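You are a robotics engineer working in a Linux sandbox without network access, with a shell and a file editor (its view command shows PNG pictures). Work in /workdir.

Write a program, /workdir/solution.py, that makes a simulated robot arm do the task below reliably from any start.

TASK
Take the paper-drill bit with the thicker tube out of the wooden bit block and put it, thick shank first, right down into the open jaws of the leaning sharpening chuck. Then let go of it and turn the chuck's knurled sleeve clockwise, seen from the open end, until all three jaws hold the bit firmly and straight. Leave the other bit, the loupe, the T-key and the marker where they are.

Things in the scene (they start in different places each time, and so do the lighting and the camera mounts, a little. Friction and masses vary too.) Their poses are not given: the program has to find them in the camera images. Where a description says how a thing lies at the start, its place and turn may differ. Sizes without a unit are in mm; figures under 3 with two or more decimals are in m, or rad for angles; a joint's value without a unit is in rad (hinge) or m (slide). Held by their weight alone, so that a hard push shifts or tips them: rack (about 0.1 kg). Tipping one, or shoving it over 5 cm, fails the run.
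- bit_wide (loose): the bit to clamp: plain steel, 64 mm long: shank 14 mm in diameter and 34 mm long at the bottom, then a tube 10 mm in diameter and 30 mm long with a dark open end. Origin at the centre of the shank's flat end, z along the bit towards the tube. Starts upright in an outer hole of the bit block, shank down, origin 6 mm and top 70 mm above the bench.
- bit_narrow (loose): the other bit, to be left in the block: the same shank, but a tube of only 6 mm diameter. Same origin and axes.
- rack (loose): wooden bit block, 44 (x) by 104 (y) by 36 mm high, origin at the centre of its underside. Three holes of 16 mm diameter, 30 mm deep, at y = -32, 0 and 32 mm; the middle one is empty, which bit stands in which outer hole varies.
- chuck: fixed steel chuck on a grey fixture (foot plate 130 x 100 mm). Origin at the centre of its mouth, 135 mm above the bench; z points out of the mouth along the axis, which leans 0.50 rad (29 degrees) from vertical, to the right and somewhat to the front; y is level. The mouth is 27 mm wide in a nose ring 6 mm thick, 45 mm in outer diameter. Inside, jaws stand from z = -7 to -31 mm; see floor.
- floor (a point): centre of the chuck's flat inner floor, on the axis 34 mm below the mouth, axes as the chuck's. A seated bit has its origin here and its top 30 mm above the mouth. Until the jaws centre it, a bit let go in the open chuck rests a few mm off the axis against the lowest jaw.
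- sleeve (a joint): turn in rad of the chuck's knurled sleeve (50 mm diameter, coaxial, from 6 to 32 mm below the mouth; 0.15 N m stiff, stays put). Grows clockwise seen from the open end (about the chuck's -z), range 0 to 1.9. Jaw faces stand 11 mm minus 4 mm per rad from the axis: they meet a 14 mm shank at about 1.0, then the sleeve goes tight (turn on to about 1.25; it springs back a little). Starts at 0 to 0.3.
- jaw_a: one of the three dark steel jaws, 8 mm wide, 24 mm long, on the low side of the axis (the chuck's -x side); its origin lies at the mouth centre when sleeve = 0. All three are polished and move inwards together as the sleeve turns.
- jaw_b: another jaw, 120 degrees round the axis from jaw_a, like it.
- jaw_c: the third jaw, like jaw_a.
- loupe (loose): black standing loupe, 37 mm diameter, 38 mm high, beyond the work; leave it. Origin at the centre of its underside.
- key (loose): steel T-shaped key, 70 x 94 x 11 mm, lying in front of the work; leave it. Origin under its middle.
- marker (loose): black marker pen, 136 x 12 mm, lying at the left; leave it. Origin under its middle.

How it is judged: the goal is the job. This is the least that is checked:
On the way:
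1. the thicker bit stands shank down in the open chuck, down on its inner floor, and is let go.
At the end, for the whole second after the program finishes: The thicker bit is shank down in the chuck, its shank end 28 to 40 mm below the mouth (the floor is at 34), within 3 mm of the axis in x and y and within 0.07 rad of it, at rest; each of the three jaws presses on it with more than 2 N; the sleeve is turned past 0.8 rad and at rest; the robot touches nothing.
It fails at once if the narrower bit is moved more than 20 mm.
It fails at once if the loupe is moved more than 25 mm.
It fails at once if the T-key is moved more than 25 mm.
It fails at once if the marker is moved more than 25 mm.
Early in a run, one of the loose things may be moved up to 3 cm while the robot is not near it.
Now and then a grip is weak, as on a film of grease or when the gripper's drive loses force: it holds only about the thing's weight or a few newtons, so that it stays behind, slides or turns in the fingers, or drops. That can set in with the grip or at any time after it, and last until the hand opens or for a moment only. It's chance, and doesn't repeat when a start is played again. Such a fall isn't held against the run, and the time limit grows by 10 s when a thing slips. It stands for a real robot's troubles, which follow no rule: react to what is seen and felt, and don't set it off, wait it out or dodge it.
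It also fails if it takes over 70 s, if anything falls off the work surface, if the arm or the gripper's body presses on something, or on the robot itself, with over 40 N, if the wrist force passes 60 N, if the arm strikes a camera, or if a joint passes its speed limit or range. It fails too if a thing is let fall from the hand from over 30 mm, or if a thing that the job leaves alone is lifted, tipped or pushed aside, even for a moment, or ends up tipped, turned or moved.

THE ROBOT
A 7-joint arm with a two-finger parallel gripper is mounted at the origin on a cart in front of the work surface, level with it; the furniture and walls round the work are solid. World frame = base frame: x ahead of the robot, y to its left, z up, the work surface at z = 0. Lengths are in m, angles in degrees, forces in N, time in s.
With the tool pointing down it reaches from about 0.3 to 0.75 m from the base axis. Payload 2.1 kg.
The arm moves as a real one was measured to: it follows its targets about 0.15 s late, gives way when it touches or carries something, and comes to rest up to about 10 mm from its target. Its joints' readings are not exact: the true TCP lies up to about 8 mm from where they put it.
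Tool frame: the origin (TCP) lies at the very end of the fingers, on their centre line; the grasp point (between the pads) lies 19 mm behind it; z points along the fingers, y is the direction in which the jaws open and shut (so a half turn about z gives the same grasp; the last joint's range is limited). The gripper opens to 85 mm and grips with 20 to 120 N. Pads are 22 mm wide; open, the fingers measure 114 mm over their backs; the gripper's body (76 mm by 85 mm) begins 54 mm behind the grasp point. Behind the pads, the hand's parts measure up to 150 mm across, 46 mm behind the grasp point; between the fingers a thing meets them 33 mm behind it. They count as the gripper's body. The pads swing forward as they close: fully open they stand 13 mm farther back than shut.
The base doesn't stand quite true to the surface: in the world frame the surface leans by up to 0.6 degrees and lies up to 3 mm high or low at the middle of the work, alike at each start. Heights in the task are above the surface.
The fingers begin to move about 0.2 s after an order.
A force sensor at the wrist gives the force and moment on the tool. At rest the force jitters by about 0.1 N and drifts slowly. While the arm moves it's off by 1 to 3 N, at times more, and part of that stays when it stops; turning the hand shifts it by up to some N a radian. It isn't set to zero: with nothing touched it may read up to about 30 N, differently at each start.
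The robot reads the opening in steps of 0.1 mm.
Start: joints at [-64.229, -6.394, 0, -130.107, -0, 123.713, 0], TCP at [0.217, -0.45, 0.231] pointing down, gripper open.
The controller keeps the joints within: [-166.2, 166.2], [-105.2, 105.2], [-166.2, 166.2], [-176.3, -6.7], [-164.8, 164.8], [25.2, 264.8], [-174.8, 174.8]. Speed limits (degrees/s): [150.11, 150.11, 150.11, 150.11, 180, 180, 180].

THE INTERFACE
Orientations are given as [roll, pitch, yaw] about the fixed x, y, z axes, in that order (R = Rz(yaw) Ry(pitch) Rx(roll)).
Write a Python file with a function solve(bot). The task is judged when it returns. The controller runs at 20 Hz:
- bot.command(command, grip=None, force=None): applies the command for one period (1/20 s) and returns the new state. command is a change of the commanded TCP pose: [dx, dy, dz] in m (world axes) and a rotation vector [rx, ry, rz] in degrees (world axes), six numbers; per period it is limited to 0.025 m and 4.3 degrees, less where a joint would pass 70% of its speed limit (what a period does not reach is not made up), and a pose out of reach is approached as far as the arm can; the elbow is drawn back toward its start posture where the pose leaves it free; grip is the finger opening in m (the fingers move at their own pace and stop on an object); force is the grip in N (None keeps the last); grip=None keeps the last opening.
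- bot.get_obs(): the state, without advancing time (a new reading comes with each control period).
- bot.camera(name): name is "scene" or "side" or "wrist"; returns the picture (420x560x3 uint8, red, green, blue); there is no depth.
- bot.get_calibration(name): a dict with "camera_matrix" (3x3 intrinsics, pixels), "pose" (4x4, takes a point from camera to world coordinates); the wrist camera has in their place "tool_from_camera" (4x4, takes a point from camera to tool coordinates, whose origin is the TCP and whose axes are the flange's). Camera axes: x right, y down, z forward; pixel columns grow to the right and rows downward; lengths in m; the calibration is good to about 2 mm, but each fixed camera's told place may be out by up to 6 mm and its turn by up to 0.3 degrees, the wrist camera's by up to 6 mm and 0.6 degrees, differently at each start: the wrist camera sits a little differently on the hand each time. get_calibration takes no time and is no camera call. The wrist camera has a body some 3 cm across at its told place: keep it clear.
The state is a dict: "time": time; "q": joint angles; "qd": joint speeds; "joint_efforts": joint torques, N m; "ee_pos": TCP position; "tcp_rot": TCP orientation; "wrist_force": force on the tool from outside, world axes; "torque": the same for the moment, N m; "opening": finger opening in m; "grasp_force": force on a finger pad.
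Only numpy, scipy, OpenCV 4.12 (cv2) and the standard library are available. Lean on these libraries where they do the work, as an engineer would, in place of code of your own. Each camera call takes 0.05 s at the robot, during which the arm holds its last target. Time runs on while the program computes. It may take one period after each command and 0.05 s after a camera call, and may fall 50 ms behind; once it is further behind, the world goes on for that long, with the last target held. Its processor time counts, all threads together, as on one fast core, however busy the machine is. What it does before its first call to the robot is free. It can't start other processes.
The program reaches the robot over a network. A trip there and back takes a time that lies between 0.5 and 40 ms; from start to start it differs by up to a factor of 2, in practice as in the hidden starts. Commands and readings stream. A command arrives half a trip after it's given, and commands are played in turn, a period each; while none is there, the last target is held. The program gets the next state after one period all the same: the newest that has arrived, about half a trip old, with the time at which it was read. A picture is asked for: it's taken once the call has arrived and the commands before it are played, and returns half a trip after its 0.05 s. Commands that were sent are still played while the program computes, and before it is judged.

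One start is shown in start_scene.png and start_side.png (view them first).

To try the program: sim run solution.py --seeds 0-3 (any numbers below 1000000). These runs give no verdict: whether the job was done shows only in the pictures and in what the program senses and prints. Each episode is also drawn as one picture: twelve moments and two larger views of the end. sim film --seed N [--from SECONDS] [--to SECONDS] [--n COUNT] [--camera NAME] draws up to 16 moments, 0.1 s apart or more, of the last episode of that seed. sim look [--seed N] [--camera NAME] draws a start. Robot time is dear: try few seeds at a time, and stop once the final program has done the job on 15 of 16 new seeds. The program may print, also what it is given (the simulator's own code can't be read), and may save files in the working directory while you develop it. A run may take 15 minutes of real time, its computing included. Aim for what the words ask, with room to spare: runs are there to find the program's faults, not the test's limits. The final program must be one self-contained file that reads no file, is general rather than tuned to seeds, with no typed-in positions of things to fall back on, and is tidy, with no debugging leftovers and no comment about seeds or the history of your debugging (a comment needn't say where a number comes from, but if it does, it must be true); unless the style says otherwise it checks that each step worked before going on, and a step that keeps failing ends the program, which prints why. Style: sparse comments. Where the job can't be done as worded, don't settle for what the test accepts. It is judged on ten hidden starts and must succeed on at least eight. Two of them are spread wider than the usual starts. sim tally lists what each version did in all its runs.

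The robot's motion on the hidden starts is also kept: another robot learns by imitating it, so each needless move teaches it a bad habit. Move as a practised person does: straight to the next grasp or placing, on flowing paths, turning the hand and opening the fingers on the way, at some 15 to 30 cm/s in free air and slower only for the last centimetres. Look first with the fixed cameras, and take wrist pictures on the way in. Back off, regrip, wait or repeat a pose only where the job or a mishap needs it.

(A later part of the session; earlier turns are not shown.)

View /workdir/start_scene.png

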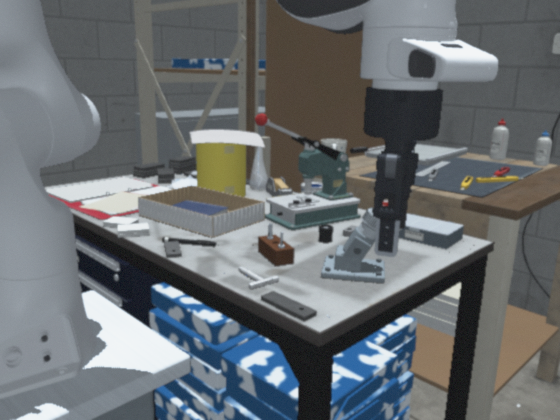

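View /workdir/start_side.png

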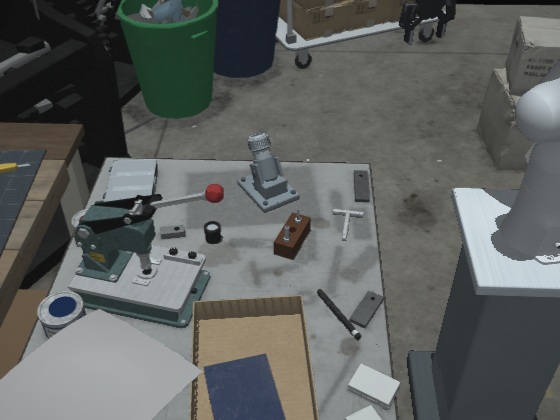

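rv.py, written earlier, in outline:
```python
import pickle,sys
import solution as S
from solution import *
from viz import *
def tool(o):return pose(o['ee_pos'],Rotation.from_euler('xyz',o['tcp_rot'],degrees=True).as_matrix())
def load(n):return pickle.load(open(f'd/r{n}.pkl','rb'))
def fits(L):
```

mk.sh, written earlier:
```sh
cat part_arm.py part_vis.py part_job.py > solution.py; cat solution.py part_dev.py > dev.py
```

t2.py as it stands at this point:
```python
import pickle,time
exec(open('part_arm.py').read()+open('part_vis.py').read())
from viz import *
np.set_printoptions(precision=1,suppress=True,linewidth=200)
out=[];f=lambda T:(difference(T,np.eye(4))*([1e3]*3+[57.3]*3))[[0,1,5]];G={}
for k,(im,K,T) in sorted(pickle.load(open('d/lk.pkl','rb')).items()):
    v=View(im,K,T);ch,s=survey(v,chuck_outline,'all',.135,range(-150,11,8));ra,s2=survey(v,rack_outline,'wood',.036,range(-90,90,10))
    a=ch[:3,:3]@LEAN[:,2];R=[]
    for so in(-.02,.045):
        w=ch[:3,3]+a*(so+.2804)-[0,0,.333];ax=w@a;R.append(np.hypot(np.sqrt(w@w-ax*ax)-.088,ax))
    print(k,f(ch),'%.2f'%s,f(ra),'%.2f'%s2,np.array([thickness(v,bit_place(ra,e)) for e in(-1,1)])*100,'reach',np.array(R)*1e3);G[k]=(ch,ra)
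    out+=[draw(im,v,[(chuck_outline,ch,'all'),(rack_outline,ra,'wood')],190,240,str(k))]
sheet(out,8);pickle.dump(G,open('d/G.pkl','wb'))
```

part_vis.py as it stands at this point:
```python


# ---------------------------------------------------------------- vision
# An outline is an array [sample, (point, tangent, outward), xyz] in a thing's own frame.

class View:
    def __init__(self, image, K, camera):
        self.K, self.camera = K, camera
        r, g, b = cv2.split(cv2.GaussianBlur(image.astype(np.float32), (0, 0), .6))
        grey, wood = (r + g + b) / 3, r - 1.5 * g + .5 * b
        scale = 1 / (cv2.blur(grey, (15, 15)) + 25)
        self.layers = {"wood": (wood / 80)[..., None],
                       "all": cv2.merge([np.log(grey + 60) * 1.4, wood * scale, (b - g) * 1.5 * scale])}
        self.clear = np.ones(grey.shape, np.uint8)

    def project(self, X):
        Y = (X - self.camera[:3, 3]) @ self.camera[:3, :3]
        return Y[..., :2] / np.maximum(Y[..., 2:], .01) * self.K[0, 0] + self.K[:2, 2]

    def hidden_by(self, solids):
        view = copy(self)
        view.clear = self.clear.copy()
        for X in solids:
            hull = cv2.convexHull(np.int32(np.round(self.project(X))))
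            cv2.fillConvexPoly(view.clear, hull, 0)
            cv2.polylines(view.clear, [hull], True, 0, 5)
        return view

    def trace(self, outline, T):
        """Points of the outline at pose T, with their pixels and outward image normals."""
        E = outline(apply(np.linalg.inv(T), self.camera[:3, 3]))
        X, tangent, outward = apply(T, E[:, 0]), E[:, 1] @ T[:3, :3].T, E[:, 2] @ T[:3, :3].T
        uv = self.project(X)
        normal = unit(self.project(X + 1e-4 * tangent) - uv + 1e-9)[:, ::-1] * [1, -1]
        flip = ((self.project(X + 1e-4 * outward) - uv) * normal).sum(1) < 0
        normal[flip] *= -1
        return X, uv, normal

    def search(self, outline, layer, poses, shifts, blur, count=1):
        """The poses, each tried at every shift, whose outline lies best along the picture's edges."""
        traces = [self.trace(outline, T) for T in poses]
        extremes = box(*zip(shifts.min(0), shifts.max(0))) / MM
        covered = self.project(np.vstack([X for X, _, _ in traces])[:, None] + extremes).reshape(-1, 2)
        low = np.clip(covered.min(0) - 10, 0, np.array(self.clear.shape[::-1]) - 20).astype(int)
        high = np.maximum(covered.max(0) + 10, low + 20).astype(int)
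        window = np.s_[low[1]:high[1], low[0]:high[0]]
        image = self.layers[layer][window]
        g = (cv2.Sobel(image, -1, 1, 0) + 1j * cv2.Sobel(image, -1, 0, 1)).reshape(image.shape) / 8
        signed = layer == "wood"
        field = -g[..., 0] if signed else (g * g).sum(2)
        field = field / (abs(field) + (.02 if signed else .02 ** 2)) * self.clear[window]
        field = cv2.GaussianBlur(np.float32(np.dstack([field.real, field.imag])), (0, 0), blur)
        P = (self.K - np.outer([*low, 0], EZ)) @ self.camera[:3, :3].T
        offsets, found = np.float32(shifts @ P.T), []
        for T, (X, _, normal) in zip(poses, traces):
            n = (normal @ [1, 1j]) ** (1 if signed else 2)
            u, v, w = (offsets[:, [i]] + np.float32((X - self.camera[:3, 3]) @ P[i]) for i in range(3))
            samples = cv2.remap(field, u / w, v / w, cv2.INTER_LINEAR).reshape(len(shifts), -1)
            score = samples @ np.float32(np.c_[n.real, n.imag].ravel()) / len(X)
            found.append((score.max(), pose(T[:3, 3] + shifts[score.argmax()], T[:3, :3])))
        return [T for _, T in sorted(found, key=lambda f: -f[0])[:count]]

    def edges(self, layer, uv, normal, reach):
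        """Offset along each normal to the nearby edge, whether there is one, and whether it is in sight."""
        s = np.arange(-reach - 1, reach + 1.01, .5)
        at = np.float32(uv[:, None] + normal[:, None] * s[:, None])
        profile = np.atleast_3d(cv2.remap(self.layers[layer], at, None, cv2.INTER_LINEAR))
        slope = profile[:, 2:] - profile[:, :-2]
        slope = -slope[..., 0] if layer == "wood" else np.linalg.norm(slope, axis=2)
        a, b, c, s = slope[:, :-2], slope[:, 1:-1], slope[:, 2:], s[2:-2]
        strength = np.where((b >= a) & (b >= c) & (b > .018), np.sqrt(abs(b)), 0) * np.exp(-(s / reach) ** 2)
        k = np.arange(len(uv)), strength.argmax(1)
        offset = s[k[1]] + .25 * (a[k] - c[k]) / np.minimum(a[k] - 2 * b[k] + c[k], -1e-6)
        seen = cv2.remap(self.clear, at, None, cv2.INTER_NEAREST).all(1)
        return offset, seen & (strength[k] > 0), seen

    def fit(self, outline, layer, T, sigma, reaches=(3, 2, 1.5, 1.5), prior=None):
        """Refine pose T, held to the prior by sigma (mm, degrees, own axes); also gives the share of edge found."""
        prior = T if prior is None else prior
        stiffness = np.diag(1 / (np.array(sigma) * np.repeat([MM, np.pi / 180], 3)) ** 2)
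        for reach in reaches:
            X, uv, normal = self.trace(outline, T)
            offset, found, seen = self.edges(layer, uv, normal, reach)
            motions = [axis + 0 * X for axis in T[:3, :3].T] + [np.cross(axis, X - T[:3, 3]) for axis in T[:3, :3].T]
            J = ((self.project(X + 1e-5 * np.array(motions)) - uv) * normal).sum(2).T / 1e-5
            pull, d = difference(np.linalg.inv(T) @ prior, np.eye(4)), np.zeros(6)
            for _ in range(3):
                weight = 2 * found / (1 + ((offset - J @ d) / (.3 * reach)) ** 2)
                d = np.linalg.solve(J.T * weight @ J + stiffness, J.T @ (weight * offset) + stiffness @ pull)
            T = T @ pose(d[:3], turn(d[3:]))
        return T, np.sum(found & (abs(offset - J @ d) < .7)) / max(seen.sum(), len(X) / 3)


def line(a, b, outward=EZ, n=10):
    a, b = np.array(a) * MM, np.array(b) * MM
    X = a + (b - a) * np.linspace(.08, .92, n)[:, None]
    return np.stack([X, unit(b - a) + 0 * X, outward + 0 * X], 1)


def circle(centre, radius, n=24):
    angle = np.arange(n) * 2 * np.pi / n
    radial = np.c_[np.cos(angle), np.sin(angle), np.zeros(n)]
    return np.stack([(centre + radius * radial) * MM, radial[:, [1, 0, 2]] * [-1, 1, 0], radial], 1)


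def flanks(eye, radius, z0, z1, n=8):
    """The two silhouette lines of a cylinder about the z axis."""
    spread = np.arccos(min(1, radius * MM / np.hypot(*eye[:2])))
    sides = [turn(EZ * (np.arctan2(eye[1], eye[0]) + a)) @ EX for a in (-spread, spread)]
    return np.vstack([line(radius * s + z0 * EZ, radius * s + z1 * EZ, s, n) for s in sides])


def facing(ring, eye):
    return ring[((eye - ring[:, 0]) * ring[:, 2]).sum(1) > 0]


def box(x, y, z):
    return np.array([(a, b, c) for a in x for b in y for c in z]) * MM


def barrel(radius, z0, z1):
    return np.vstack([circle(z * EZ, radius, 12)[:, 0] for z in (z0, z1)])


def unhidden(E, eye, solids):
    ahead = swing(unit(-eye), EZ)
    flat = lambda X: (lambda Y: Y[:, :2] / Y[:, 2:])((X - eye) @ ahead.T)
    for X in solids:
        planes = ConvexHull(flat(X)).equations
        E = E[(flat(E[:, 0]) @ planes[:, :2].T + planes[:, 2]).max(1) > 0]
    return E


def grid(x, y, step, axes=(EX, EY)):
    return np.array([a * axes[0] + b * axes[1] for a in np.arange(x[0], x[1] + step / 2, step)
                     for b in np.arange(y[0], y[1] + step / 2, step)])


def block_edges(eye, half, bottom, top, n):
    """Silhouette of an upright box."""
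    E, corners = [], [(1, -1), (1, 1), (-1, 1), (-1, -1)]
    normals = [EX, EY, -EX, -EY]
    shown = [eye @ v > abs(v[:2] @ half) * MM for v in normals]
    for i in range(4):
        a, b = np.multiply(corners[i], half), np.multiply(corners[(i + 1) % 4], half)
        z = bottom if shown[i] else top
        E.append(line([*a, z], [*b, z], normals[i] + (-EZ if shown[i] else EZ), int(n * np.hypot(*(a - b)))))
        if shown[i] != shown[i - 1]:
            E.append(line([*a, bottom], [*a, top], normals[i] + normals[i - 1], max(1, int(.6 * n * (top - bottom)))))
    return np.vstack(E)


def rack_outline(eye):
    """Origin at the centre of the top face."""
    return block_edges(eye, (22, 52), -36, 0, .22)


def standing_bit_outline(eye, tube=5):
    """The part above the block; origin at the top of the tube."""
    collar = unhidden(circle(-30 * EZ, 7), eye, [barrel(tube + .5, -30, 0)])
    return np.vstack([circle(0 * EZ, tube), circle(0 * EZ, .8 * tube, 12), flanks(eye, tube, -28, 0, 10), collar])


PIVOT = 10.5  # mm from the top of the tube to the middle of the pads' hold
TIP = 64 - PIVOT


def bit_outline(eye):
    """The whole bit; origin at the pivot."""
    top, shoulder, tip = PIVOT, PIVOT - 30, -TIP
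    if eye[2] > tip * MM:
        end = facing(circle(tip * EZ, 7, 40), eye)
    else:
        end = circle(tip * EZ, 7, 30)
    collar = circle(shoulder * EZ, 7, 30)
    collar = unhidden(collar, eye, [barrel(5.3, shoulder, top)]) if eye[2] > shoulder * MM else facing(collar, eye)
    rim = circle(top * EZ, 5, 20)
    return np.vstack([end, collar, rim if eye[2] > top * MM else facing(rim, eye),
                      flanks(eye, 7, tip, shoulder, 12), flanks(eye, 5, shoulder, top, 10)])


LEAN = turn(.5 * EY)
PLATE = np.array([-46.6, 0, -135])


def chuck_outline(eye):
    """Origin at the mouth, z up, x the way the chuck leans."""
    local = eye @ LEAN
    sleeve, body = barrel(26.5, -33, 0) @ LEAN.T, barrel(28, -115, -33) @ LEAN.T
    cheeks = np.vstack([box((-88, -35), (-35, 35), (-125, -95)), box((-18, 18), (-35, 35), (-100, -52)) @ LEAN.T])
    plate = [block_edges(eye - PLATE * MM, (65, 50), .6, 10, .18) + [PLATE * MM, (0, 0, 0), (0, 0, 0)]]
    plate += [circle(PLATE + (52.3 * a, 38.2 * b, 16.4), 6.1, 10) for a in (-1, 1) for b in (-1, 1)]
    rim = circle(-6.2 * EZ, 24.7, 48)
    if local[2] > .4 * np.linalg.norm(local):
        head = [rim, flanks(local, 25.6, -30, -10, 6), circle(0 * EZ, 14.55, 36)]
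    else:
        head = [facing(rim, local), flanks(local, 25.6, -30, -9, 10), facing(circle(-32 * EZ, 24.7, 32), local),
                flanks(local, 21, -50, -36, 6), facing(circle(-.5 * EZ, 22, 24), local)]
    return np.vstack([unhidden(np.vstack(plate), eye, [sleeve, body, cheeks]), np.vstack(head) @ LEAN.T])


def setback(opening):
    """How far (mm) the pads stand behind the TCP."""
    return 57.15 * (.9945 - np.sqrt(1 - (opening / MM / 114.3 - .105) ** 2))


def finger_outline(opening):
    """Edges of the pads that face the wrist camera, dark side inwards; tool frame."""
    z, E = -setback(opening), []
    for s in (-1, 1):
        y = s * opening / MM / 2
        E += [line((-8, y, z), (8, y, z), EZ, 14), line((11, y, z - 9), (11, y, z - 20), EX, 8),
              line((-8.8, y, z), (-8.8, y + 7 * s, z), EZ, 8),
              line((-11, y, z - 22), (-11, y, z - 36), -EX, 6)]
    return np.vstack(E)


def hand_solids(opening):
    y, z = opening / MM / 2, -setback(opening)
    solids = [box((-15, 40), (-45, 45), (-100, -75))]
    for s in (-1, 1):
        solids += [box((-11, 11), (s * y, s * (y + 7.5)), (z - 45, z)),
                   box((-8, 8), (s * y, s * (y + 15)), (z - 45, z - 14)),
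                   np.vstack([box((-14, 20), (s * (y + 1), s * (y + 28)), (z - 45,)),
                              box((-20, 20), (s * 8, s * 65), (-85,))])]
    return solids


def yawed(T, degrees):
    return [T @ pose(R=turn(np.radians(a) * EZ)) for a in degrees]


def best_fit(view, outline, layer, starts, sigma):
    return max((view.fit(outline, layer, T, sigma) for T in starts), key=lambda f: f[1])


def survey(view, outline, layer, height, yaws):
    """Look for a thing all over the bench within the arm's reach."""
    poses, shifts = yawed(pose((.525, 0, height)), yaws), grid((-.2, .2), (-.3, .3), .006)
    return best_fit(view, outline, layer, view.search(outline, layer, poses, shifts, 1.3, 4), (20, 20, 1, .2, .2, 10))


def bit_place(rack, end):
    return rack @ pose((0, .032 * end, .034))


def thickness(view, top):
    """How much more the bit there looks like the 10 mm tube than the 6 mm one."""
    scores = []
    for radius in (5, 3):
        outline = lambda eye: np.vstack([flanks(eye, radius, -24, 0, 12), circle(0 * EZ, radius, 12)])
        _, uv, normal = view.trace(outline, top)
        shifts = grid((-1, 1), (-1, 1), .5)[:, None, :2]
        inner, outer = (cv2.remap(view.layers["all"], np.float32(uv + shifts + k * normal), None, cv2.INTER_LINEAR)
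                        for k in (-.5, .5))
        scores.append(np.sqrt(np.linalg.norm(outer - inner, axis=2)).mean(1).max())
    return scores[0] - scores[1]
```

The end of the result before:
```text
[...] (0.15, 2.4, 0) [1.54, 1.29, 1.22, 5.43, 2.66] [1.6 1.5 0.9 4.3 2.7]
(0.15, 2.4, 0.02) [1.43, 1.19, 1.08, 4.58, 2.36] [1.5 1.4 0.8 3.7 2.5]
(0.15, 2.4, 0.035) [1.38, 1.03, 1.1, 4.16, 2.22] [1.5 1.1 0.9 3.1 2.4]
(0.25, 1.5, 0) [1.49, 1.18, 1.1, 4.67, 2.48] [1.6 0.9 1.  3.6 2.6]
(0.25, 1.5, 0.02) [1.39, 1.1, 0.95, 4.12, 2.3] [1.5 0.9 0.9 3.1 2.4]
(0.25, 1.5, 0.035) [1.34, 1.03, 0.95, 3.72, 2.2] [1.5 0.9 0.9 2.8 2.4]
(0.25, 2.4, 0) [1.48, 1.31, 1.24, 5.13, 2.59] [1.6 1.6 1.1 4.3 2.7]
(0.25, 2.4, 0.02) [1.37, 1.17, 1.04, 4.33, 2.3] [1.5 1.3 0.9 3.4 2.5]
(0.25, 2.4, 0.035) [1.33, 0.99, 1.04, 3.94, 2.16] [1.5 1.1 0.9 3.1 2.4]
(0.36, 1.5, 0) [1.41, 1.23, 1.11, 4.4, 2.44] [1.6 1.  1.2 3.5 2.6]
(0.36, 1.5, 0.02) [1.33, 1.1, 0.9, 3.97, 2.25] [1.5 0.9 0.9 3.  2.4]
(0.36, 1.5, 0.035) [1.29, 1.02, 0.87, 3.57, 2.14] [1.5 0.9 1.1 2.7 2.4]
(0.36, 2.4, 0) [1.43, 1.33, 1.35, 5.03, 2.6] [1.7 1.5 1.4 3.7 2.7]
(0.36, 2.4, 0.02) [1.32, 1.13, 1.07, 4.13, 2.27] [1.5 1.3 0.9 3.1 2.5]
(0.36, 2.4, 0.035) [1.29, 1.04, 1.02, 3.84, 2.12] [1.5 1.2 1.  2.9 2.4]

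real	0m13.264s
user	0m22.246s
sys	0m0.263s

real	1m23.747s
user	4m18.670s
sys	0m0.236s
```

```bash
cd /workdir && sed -i 's/^P_GAIN.*/P_GAIN, I_GAIN, D_GAIN = np.repeat([.27, .18], 3), 2., .033/' part_arm.py && sh mk.sh && cat > t10.py <<'E'
from rv import *
import time
def lying_outline(eye):
    top, shoulder, tip = PIVOT, PIVOT - 30, -TIP
    side = unit(np.cross(eye, EZ))
    ends = [line(z * EZ - r * side, z * EZ + r * side, EZ, 3) for r, z in ((5, tip), (3.5, top))]
    return np.vstack([flanks(eye, 7, tip, shoulder, 10), flanks(eye, 5, shoulder, top, 10)]+ends)
def likeness(view,T):
    """contrast across worst parts"""
    X,uv,n=view.trace(lying_outline,T)
    S_=lambda k:cv2.remap(view.layers['all'],np.float32(uv+k*n)[None],None,cv2.INTER_LINEAR)[0]
    c=np.linalg.norm(S_(1)-S_(-1),axis=1)
    parts=np.array([np.median(p) for p in np.split(c,[10,20,30,40,43])])
    ins=np.median(S_(-2.5)[:40],0)
    return parts,ins
cases=[]
for n in ('635072','098301','656712'):
    L=load(n);i,a,cam=L['look'][0];cases.append((L,i,a[0],cam))
L=load('806819')
for i in (len(L['pics'])-2,len(L['pics'])-1):
    F=[F for F in L['fits'] if F[0]==i][0];p=L['pics'][i][2]['ee_pos'];cases.append((L,i,(p[0],p[1],L['job']['rack'][2,3]-.029),F[4]))
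if __name__=='__main__':
  np.set_printoptions(precision=2)
  out=[]
  for L,i,around,cam in cases:
    _,im,o,_=L['pics'][i];v=View(im,L['cal']['wrist']['camera_matrix'],cam).hidden_by([apply(tool(o),X) for X in hand_solids(o['opening'])])
    t=time.time();R=[]
    for ar,sp in ((around,.22),(L['job']['rack'][:3,3]+.007*EZ,.06)):
        lying = [T @ pose(R=turn(np.pi / 2 * EY)) for T in yawed(pose(ar), range(0,360,8))]
        starts=v.search(lying_outline,'all',lying,grid((-sp,sp),(-sp,sp),.003),1.2,8)
        R+=[v.fit(bit_outline,'all',T,(5, 10, 10, 8, 3, .1))+(k,) for k,T in enumerate(starts)]
    R.sort(key=lambda r:-r[1]);print('--',time.time()-t)
    for T,s,k in R[:7]:print(k,'%.2f'%s,v.project(T[:3,3]).round(),(T[:3,3]*1e3).round(),T[:3,2],*likeness(v,T))
    out+=[draw(im,v,[(bit_outline,T,'all')],100,300,'%.2f'%s) for T,s,k in R[:5]]
  sheet(out,5)
E
python3 t10.py
```

View /workdir/m1.png

```text
-- 1.4704773426055908
0 0.90 [431.00 191.00] [500.00 206.00  45.00] [-0.01  1.00 -0.05] [0.49 0.48 0.17 0.18 0.20 0.02] [7.80 0.02 0.06]
4 0.66 [362.00 194.00] [515.00 143.00  39.00] [-0.05 -1.00  0.07] [0.48 0.46 0.49 0.05 0.04 0.02] [ 7.14  0.24 -0.32]
2 0.61 [330.00 234.00] [572.00 127.00   7.00] [ 0.13 -0.99  0.01] [0.68 0.34 0.48 0.30 0.42 0.02] [ 6.77 -0.01 -0.01]
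1 0.58 [322.00 233.00] [559.00 113.00  41.00] [-0.15  0.99  0.02] [0.45 0.10 0.67 0.69 0.36 0.02] [ 6.72 -0.01 -0.02]
7 0.58 [329.00 234.00] [556.00 118.00  48.00] [-0.15  0.99  0.01] [0.46 0.08 0.65 0.64 0.02 0.03] [ 6.75 -0.01 -0.02]
3 0.56 [431.00 192.00] [507.00 220.00  14.00] [ 0.02  1.00 -0.00] [0.47 0.39 0.18 0.14 0.20 0.03] [7.87 0.02 0.06]
2 0.55 [324.00 234.00] [558.00 114.00  45.00] [ 0.04 -1.00  0.04] [0.04 0.72 0.61 0.56 0.08 0.02] [ 6.78 -0.01 -0.01]
-- 1.2675902843475342
0 0.73 [407.00  73.00] [501.00  22.00  14.00] [-0.23  0.97 -0.02] [0.20 0.17 0.21 0.22 0.11 0.10] [ 7.48 -0.04  0.04]
0 0.57 [408.00  72.00] [500.00  13.00  42.00] [-0.23  0.97 -0.06] [0.26 0.16 0.26 0.22 0.03 0.14] [ 7.24 -0.02  0.02]
3 0.51 [413.00  74.00] [503.00  17.00  42.00] [-0.14  0.99  0.02] [0.22 0.15 0.30 0.04 0.14 0.01] [ 7.56 -0.03  0.04]
3 0.49 [507.00  90.00] [534.00 121.00   4.00] [-0.10  1.00 -0.00] [0.16 0.12 0.31 0.24 0.03 0.03] [ 7.84 -0.01 -0.01]
5 0.48 [431.00  43.00] [479.00  47.00  11.00] [0.06 1.00 0.03] [0.27 0.04 0.28 0.05 0.08 0.02] [ 7.50 -0.01 -0.05]
6 0.46 [449.00 133.00] [563.00  54.00  24.00] [0.99 0.11 0.04] [0.02 0.32 0.14 0.08 0.31 0.08] [ 7.59 -0.01 -0.01]
1 0.42 [449.00  30.00] [474.00  48.00  46.00] [0.19 0.98 0.02] [0.04 0.19 0.03 0.36 0.17 0.02] [ 6.84  0.34 -0.40]
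-- 1.3761932849884033
1 0.68 [404.00 155.00] [568.00  62.00  47.00] [ 0.66  0.75 -0.05] [0.04 0.86 0.04 0.41 0.02 0.19] [ 6.85  0.25 -0.41]
0 0.58 [367.00 126.00] [541.00  29.00  45.00] [-0.61 -0.79  0.02] [0.65 0.07 0.67 0.02 0.07 0.01] [ 6.69  0.21 -0.37]
0 0.56 [211.00 200.00] [ 610.00 -124.00    9.00] [-0.88 -0.48  0.00] [0.42 0.32 0.43 0.32 0.05 0.31] [ 6.72 -0.03  0.06]
2 0.53 [233.00 234.00] [ 646.00 -103.00   17.00] [0.86 0.51 0.05] [0.31 0.11 0.35 0.47 0.30 0.18] [ 6.71 -0.03  0.06]
5 0.50 [364.00 133.00] [547.00  26.00  44.00] [-0.50 -0.86  0.08] [0.52 0.03 0.01 0.11 0.06 0.07] [ 6.86  0.12 -0.20]
2 0.49 [364.00  65.00] [491.00  24.00  51.00] [-0.70 -0.71 -0.05] [0.03 0.40 0.04 0.45 0.01 0.44] [ 6.86  0.22 -0.40]
1 0.48 [234.00 235.00] [ 649.00 -103.00   11.00] [0.91 0.42 0.01] [0.33 0.39 0.33 0.48 0.02 0.16] [ 6.73 -0.03  0.06]
-- 1.2926220893859863
0 0.65 [278.00 173.00] [527.00 -38.00   5.00] [ 0.19 -0.98 -0.01] [0.25 0.12 0.09 0.08 0.16 0.28] [7.15 0.02 0.11]
3 0.59 [229.00 168.00] [516.00 -86.00  26.00] [-0.13  0.99 -0.07] [0.16 0.23 0.36 0.06 0.03 0.10] [ 6.90 -0.03  0.07]
4 0.53 [307.00  52.00] [411.00  -6.00  11.00] [ 0.21  0.98 -0.04] [0.02 0.07 0.11 0.16 0.26 0.01] [ 7.28 -0.01 -0.01]
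1 0.49 [438.00 194.00] [545.00 116.00  46.00] [0.31 0.95 0.01] [0.05 0.46 0.02 0.28 0.09 0.01] [ 7.06  0.28 -0.30]
6 0.48 [430.00 193.00] [553.00 121.00  14.00] [0.31 0.95 0.03] [0.04 0.46 0.02 0.32 0.13 0.02] [ 7.01  0.28 -0.29]
3 0.46 [440.00 157.00] [510.00 115.00  45.00] [-0.33 -0.94  0.02] [0.03 0.49 0.02 0.42 0.03 0.01] [ 7.07  0.26 -0.29]
5 0.44 [528.00 110.00] [470.00 190.00  46.00] [ 0.49 -0.87  0.02] [0.00 0.00 0.61 0.43 0.00 0.11] [6.65 0.00 0.00]
-- 1.2901291847229004
3 0.58 [186.00 140.00] [ 344.00 -177.00   13.00] [ 0.04 -1.00  0.08] [0.36 0.79 0.40 0.43 0.81 0.04] [ 6.71  0.03 -0.03]
5 0.52 [538.00 246.00] [517.00 152.00  46.00] [ 0.40  0.92 -0.04] [0.63 0.04 0.05 0.05 0.04 0.05] [ 6.87  0.24 -0.25]
0 0.49 [466.00 235.00] [506.00  96.00  11.00] [-0.26 -0.97  0.03] [0.46 0.28 0.27 0.69 0.02 0.02] [ 6.59  0.10 -0.10]
4 0.49 [461.00  84.00] [346.00 103.00   4.00] [-0.04 -1.00  0.06] [0.49 0.34 0.18 0.63 0.02 0.15] [ 6.65  0.02 -0.01]
1 0.48 [512.00 238.00] [521.00 148.00  10.00] [ 0.29  0.96 -0.03] [0.35 0.43 0.71 0.39 0.01 0.02] [ 6.56  0.10 -0.11]
3 0.47 [488.00 237.00] [493.00 100.00  52.00] [-0.36 -0.93  0.03] [0.05 0.62 0.40 0.60 0.05 0.01] [ 6.57  0.10 -0.12]
7 0.46 [512.00 238.00] [518.00 144.00  16.00] [ 0.24  0.97 -0.00] [0.70 0.09 0.63 0.45 0.02 0.03] [ 6.58  0.10 -0.11]
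```

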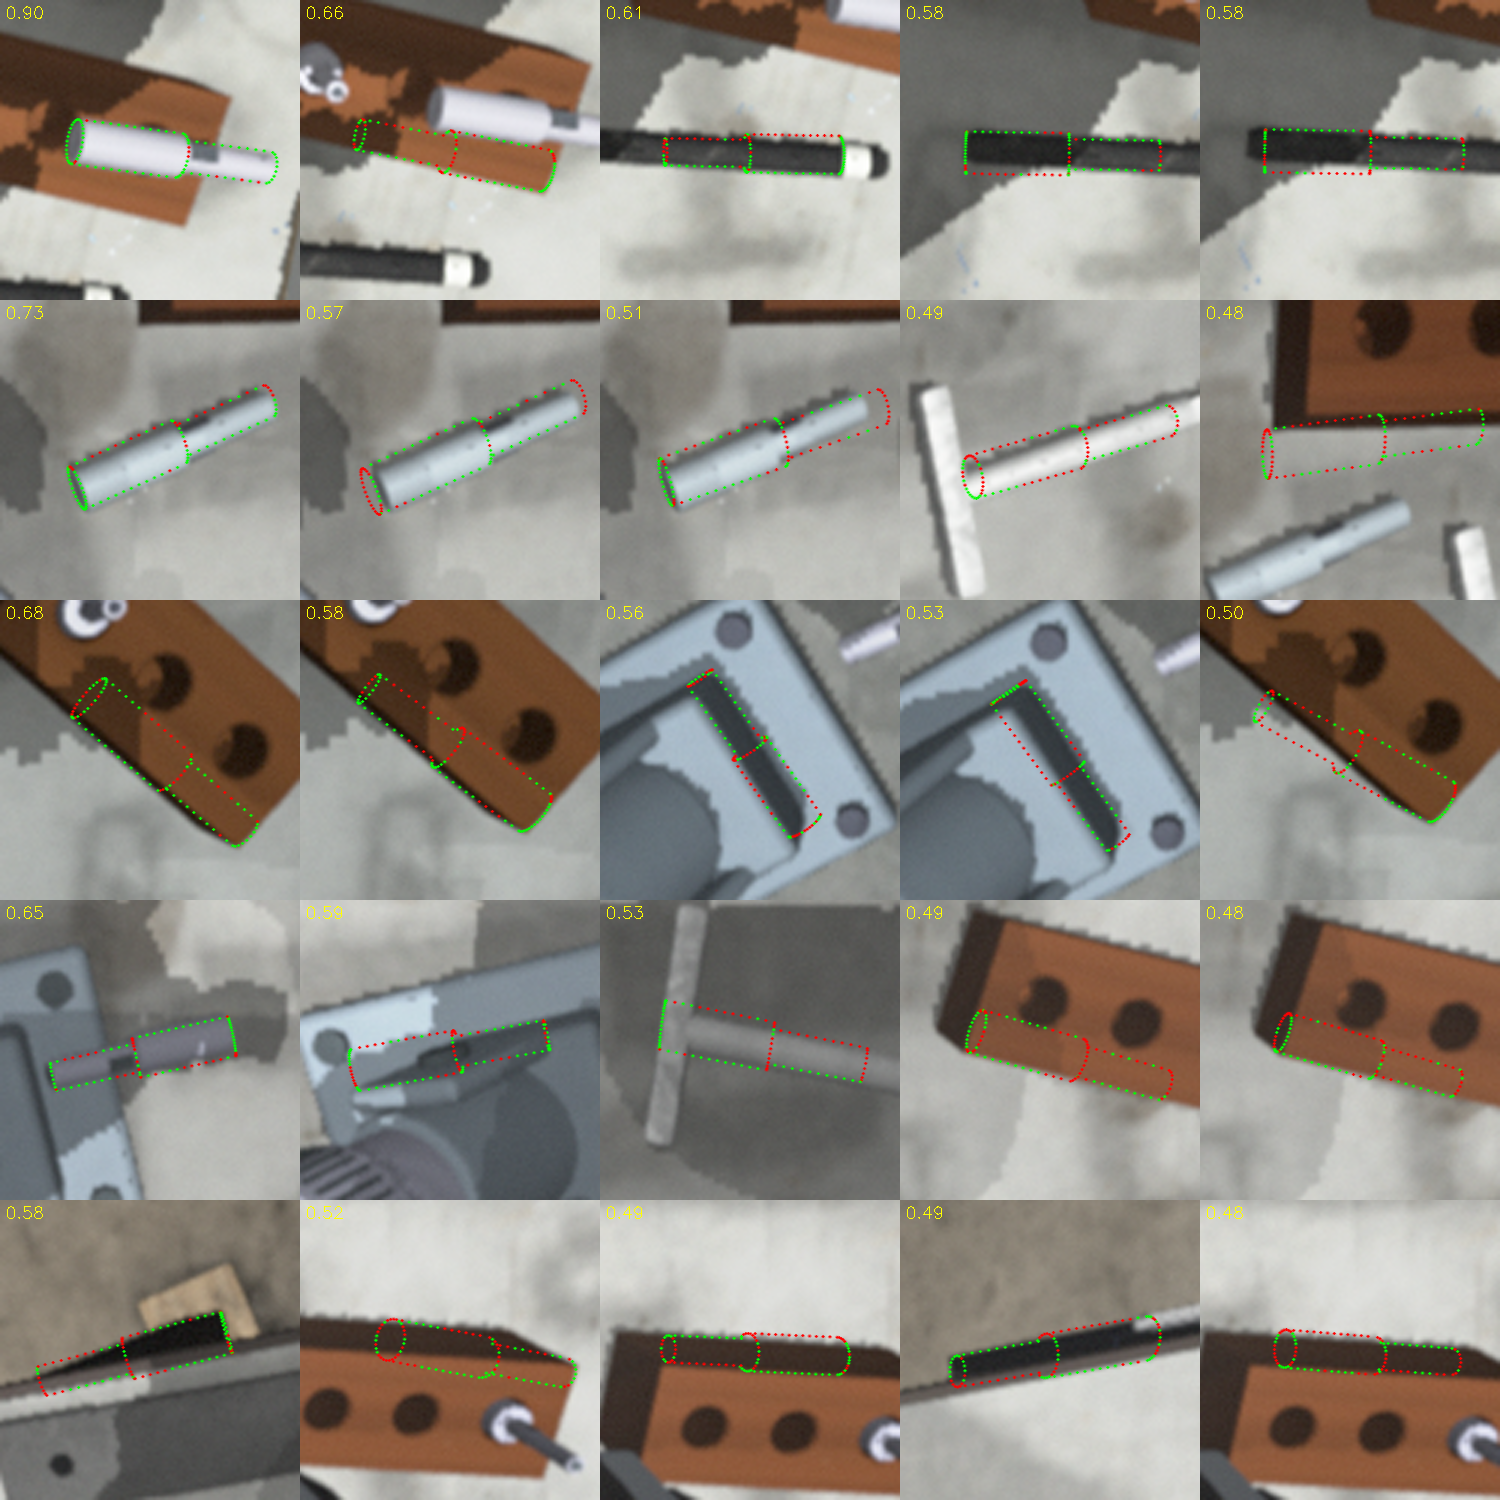

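```bash
cd /workdir && cat > t11.py <<'E'
from t10 import *
out=[]
for L,i,around,cam in cases:
    v=View(L['pics'][i][1],np.eye(3),cam);b=v.layers['all'][...,2];m=np.median(b);print(m)
    out.append(np.uint8(np.clip((b-m)*1200+80,0,255)))
sheet(out,3)
E
python3 t11.py
```

View /workdir/m1.png

```text
-0.046257246
-0.03957197
-0.028105833
-0.03075416
-0.037206195
```

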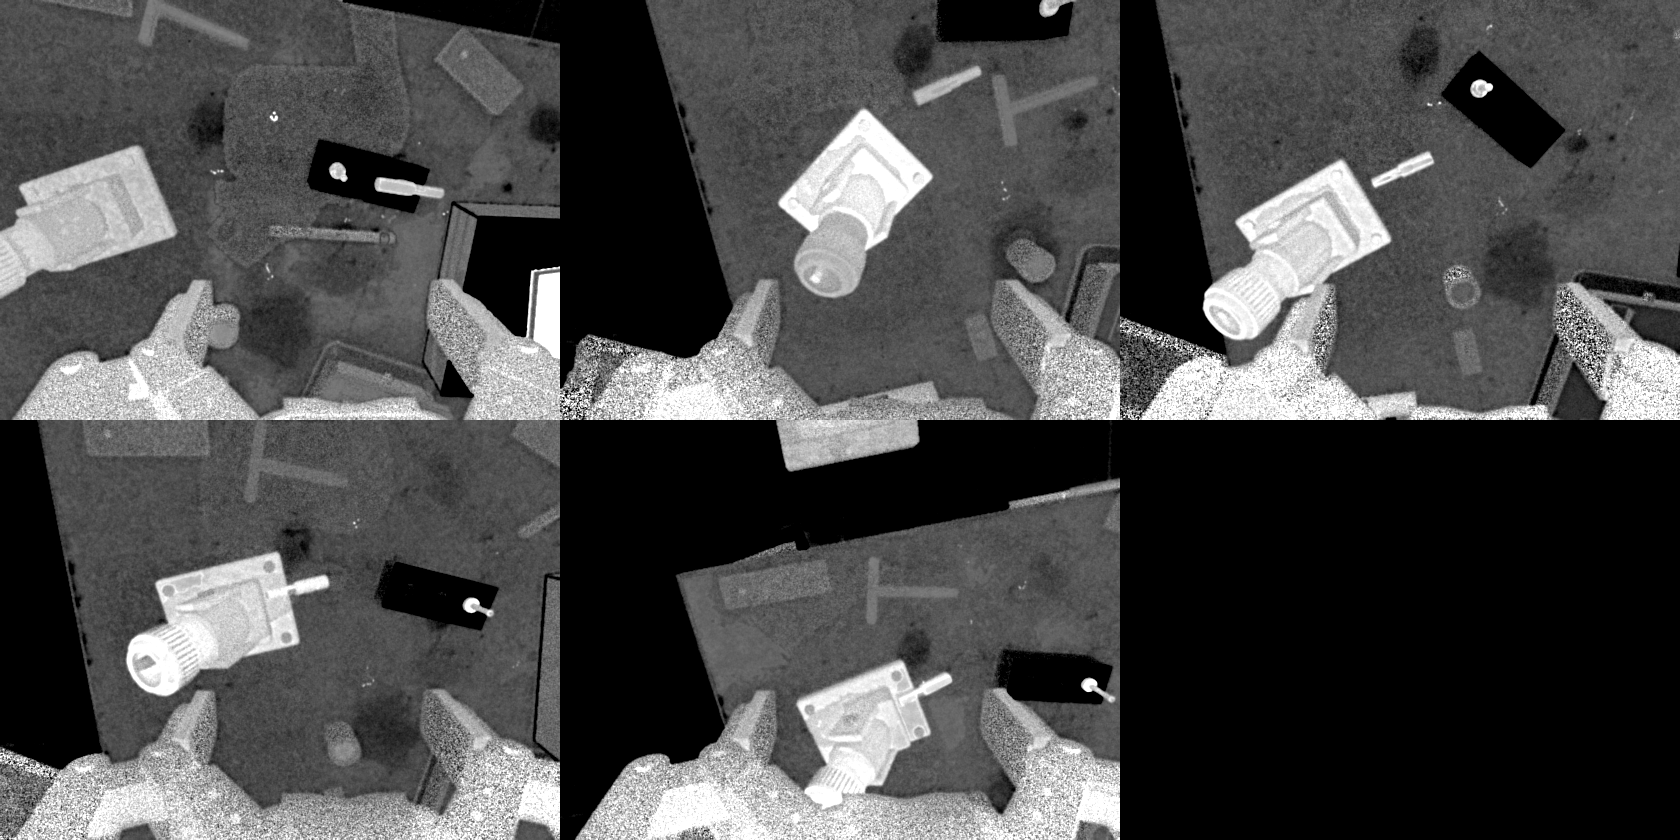

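```bash
cd /workdir && python3 - <<'E'
s=open('part_vis.py').read()
s=s.replace('signed = layer == "wood"','signed = layer != "all"').replace('''slope = -slope[..., 0] if layer == "wood" else np.linalg.norm(slope, axis=2)''','''slope = np.linalg.norm(slope, axis=2) if layer == "all" else -slope[..., 0]''')
s=s.replace('''        self.layers = {"wood": (wood / 80)[..., None],
                       "all": cv2.merge([np.log(grey + 60) * 1.4, wood * scale, (b - g) * 1.5 * scale])}
''','''        blue = (b - g) * 1.5 * scale
        self.layers = {"wood": (wood / 80)[..., None],
                       "steel": 3 * np.clip(blue - np.median(blue[::8, ::8]) - .035, 0, .07)[..., None],
                       "all": cv2.merge([np.log(grey + 60) * 1.4, wood * scale, blue])}
''')
s=s.replace('''LEAN = turn(.5 * EY)
''','''def lying_bit_outline(eye):
    side = unit(np.cross(eye, EZ))
    ends = [line(z * EZ - r * side, z * EZ + r * side, z * EZ, 4) for r, z in ((5.5, -TIP - .5), (4, PIVOT + .5))]
    return np.vstack([flanks(eye, 7, -TIP, PIVOT - 30, 10), flanks(eye, 5, PIVOT - 30, PIVOT, 10), *ends])


LEAN = turn(.5 * EY)
''')
open('part_vis.py','w').write(s)
E
sh mk.sh; cat > t12.py <<'E'
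from t10 import *
np.set_printoptions(precision=2)
out=[]
for L,i,around,cam in cases:
    _,im,o,_=L['pics'][i];J=L['job']
    v=View(im,L['cal']['wrist']['camera_matrix'],cam).hidden_by([apply(tool(o),X) for X in hand_solids(o['opening'])]+[apply(J['chuck']@pose(R=LEAN),barrel(30,-90,0))])
    t=time.time();R=[]
    for ar,sp in ((around,.22),(J['rack'][:3,3]+.007*EZ,.06)):
        lying = [T @ pose(R=turn(np.pi / 2 * EY)) for T in yawed(pose(ar), range(0,360,10))]
        starts=v.search(lying_bit_outline,'steel',lying,grid((-sp,sp),(-sp,sp),.004),2,4)
        R+=[v.fit(lying_bit_outline,'steel',T,(5, 10, 10, 8, 3, .1),(4,3,2,2))+(k,) for k,T in enumerate(starts)]
    R.sort(key=lambda r:-r[1]);print('--',time.time()-t)
    for T,s,k in R[:8]:
        T2,s2=v.fit(bit_outline,'all',T,(3,2,2,4,3,.1),(2,1.5))
        print(k,'%.2f %.2f'%(s,s2),v.project(T[:3,3]).round(),(T[:3,3]*1e3).round(),T[:3,2],(T2[:3,3]*1e3).round(),T2[:3,2])
    out+=[draw(im,v,[(lying_bit_outline,T,'steel')],100,300,'%.2f'%s) for T,s,k in R[:5]]
sheet(out,5)
E
python3 t12.py
```

View /workdir/m1.png

```text
-- 0.6733717918395996
0 0.83 0.90 [431.00 192.00] [501.00 208.00  41.00] [-0.01  1.00  0.05] [500.00 207.00  42.00] [-0.02  1.00 -0.03]
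3 0.83 0.90 [431.00 192.00] [501.00 208.00  41.00] [-0.01  1.00  0.05] [500.00 207.00  42.00] [-0.02  1.00 -0.03]
0 0.81 0.60 [426.00 191.00] [506.00 216.00  12.00] [-0.01  1.00 -0.00] [505.00 215.00  14.00] [-0.01  1.00 -0.06]
2 0.79 0.89 [431.00 192.00] [501.00 208.00  41.00] [-0.02  1.00  0.05] [500.00 207.00  42.00] [-0.02  1.00 -0.03]
2 0.50 0.59 [130.00 244.00] [616.00 -87.00  12.00] [ 0.50 -0.86 -0.00] [616.00 -87.00  11.00] [ 0.51 -0.86  0.01]
1 0.50 0.34 [386.00 186.00] [501.00 162.00  49.00] [-0.02 -1.00 -0.02] [501.00 162.00  48.00] [-0.03 -1.00  0.04]
1 0.46 0.34 [169.00 226.00] [588.00 -47.00  11.00] [0.87 0.50 0.00] [588.00 -48.00  11.00] [ 0.90  0.43 -0.04]
3 0.42 0.33 [131.00 152.00] [515.00 -90.00  11.00] [-0.50  0.87 -0.01] [516.00 -90.00  11.00] [-0.49  0.87  0.00]
-- 0.6299538612365723
2 0.88 0.55 [408.00  75.00] [503.00  25.00   7.00] [-0.24  0.97  0.03] [503.00  27.00   3.00] [-0.25  0.96  0.10]
0 0.85 0.58 [408.00  75.00] [503.00  25.00   7.00] [-0.23  0.97  0.03] [503.00  27.00   3.00] [-0.25  0.96  0.09]
1 0.58 0.49 [367.00  95.00] [514.00 -17.00  10.00] [ 0.21 -0.98  0.02] [513.00 -18.00  10.00] [ 0.18 -0.98  0.04]
3 0.50 0.49 [366.00  95.00] [514.00 -17.00  11.00] [ 0.32 -0.95  0.02] [513.00 -18.00  11.00] [ 0.30 -0.95  0.04]
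0 0.48 0.29 [407.00  76.00] [503.00  12.00  43.00] [-0.19  0.98  0.01] [504.00  12.00  42.00] [-0.15  0.99  0.01]
3 0.40 0.29 [395.00  81.00] [505.00  -0.00  47.00] [-0.19  0.98 -0.00] [506.00  -0.00  47.00] [-0.16  0.99 -0.03]
1 0.38 0.46 [414.00  71.00] [500.00  18.00  42.00] [-0.27  0.96  0.02] [499.00  19.00  41.00] [-0.31  0.94  0.13]
2 0.23 0.33 [403.00  78.00] [504.00   7.00  45.00] [ 0.18 -0.98  0.00] [505.00   7.00  45.00] [ 0.20 -0.98  0.02]
-- 0.5718183517456055
0 1.00 0.64 [262.00 179.00] [590.00 -69.00  12.00] [ 0.36 -0.93  0.02] [590.00 -69.00  12.00] [ 0.38 -0.92  0.01]
3 1.00 0.49 [262.00 179.00] [590.00 -69.00  12.00] [ 0.37 -0.93  0.01] [589.00 -69.00  12.00] [ 0.36 -0.93 -0.00]
1 0.54 0.42 [302.00 163.00] [575.00 -28.00  13.00] [-0.38  0.93 -0.01] [574.00 -29.00  12.00] [-0.41  0.91 -0.01]
2 0.38 0.41 [300.00 159.00] [572.00 -30.00  12.00] [-0.45  0.89 -0.01] [573.00 -29.00  12.00] [-0.43  0.90 -0.01]
1 0.23 0.32 [335.00 150.00] [560.00   0.00  43.00] [-0.29  0.96  0.01] [559.00  -0.00  40.00] [-0.30  0.95  0.05]
0 0.21 0.37 [334.00 148.00] [559.00   0.00  42.00] [-0.33  0.94  0.02] [559.00  -1.00  38.00] [-0.33  0.94  0.09]
3 0.21 0.23 [335.00 150.00] [560.00   1.00  43.00] [-0.28  0.96  0.01] [561.00   1.00  42.00] [-0.25  0.97  0.03]
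2 0.19 0.24 [333.00 144.00] [554.00  -1.00  43.00] [-0.43  0.90  0.02] [553.00  -2.00  44.00] [-0.46  0.89  0.02]
-- 0.5468745231628418
3 0.67 0.50 [277.00 172.00] [526.00 -39.00   9.00] [ 0.20 -0.98  0.02] [527.00 -39.00   9.00] [ 0.21 -0.98  0.05]
0 0.42 0.31 [285.00 171.00] [524.00 -31.00   9.00] [ 0.20 -0.98  0.01] [525.00 -31.00   9.00] [ 0.23 -0.97  0.02]
2 0.40 0.42 [276.00 143.00] [495.00 -38.00  11.00] [-0.99 -0.13  0.00] [495.00 -39.00  10.00] [-0.99 -0.14 -0.03]
1 0.25 0.26 [330.00 161.00] [515.00  17.00  11.00] [-0.16  0.99  0.01] [515.00  17.00  10.00] [-0.18  0.98 -0.00]
0 0.19 0.21 [475.00 185.00] [537.00 150.00  47.00] [-0.37 -0.93 -0.00] [537.00 150.00  47.00] [-0.37 -0.93 -0.03]
1 0.19 0.24 [475.00 186.00] [538.00 149.00  48.00] [-0.55 -0.84  0.00] [539.00 149.00  48.00] [-0.56 -0.83 -0.03]
2 0.15 0.31 [506.00 212.00] [566.00 184.00  46.00] [0.62 0.79 0.01] [568.00 184.00  46.00] [ 0.63  0.77 -0.01]
3 0.15 0.20 [475.00 186.00] [539.00 149.00  48.00] [-0.27 -0.96 -0.00] [538.00 150.00  48.00] [-0.25 -0.97 -0.04]
-- 0.6518404483795166
0 0.62 0.54 [347.00 277.00] [532.00 -40.00  11.00] [ 0.32 -0.95  0.00] [533.00 -40.00  11.00] [ 0.32 -0.94  0.06]
2 0.44 0.31 [532.00 264.00] [535.00 146.00  47.00] [-0.62 -0.78  0.00] [536.00 146.00  47.00] [-0.62 -0.78  0.02]
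1 0.42 0.39 [299.00 260.00] [499.00 -90.00  12.00] [ 0.15 -0.99 -0.00] [501.00 -90.00  13.00] [ 0.23 -0.97  0.02]
2 0.38 0.47 [334.00 247.00] [491.00 -49.00  12.00] [-0.25  0.97 -0.00] [492.00 -48.00  12.00] [-0.28  0.96 -0.01]
3 0.38 0.48 [334.00 247.00] [490.00 -49.00  12.00] [-0.26  0.97  0.01] [491.00 -49.00  12.00] [-0.29  0.96 -0.00]
1 0.34 0.43 [530.00 267.00] [537.00 143.00  48.00] [-0.74 -0.67 -0.00] [538.00 142.00  48.00] [-0.75 -0.66 -0.03]
3 0.23 0.48 [543.00 277.00] [553.00 158.00  47.00] [0.76 0.65 0.00] [553.00 158.00  45.00] [ 0.76  0.65 -0.04]
0 0.21 0.46 [547.00 273.00] [549.00 161.00  47.00] [0.60 0.80 0.00] [549.00 161.00  45.00] [ 0.60  0.80 -0.03]
```

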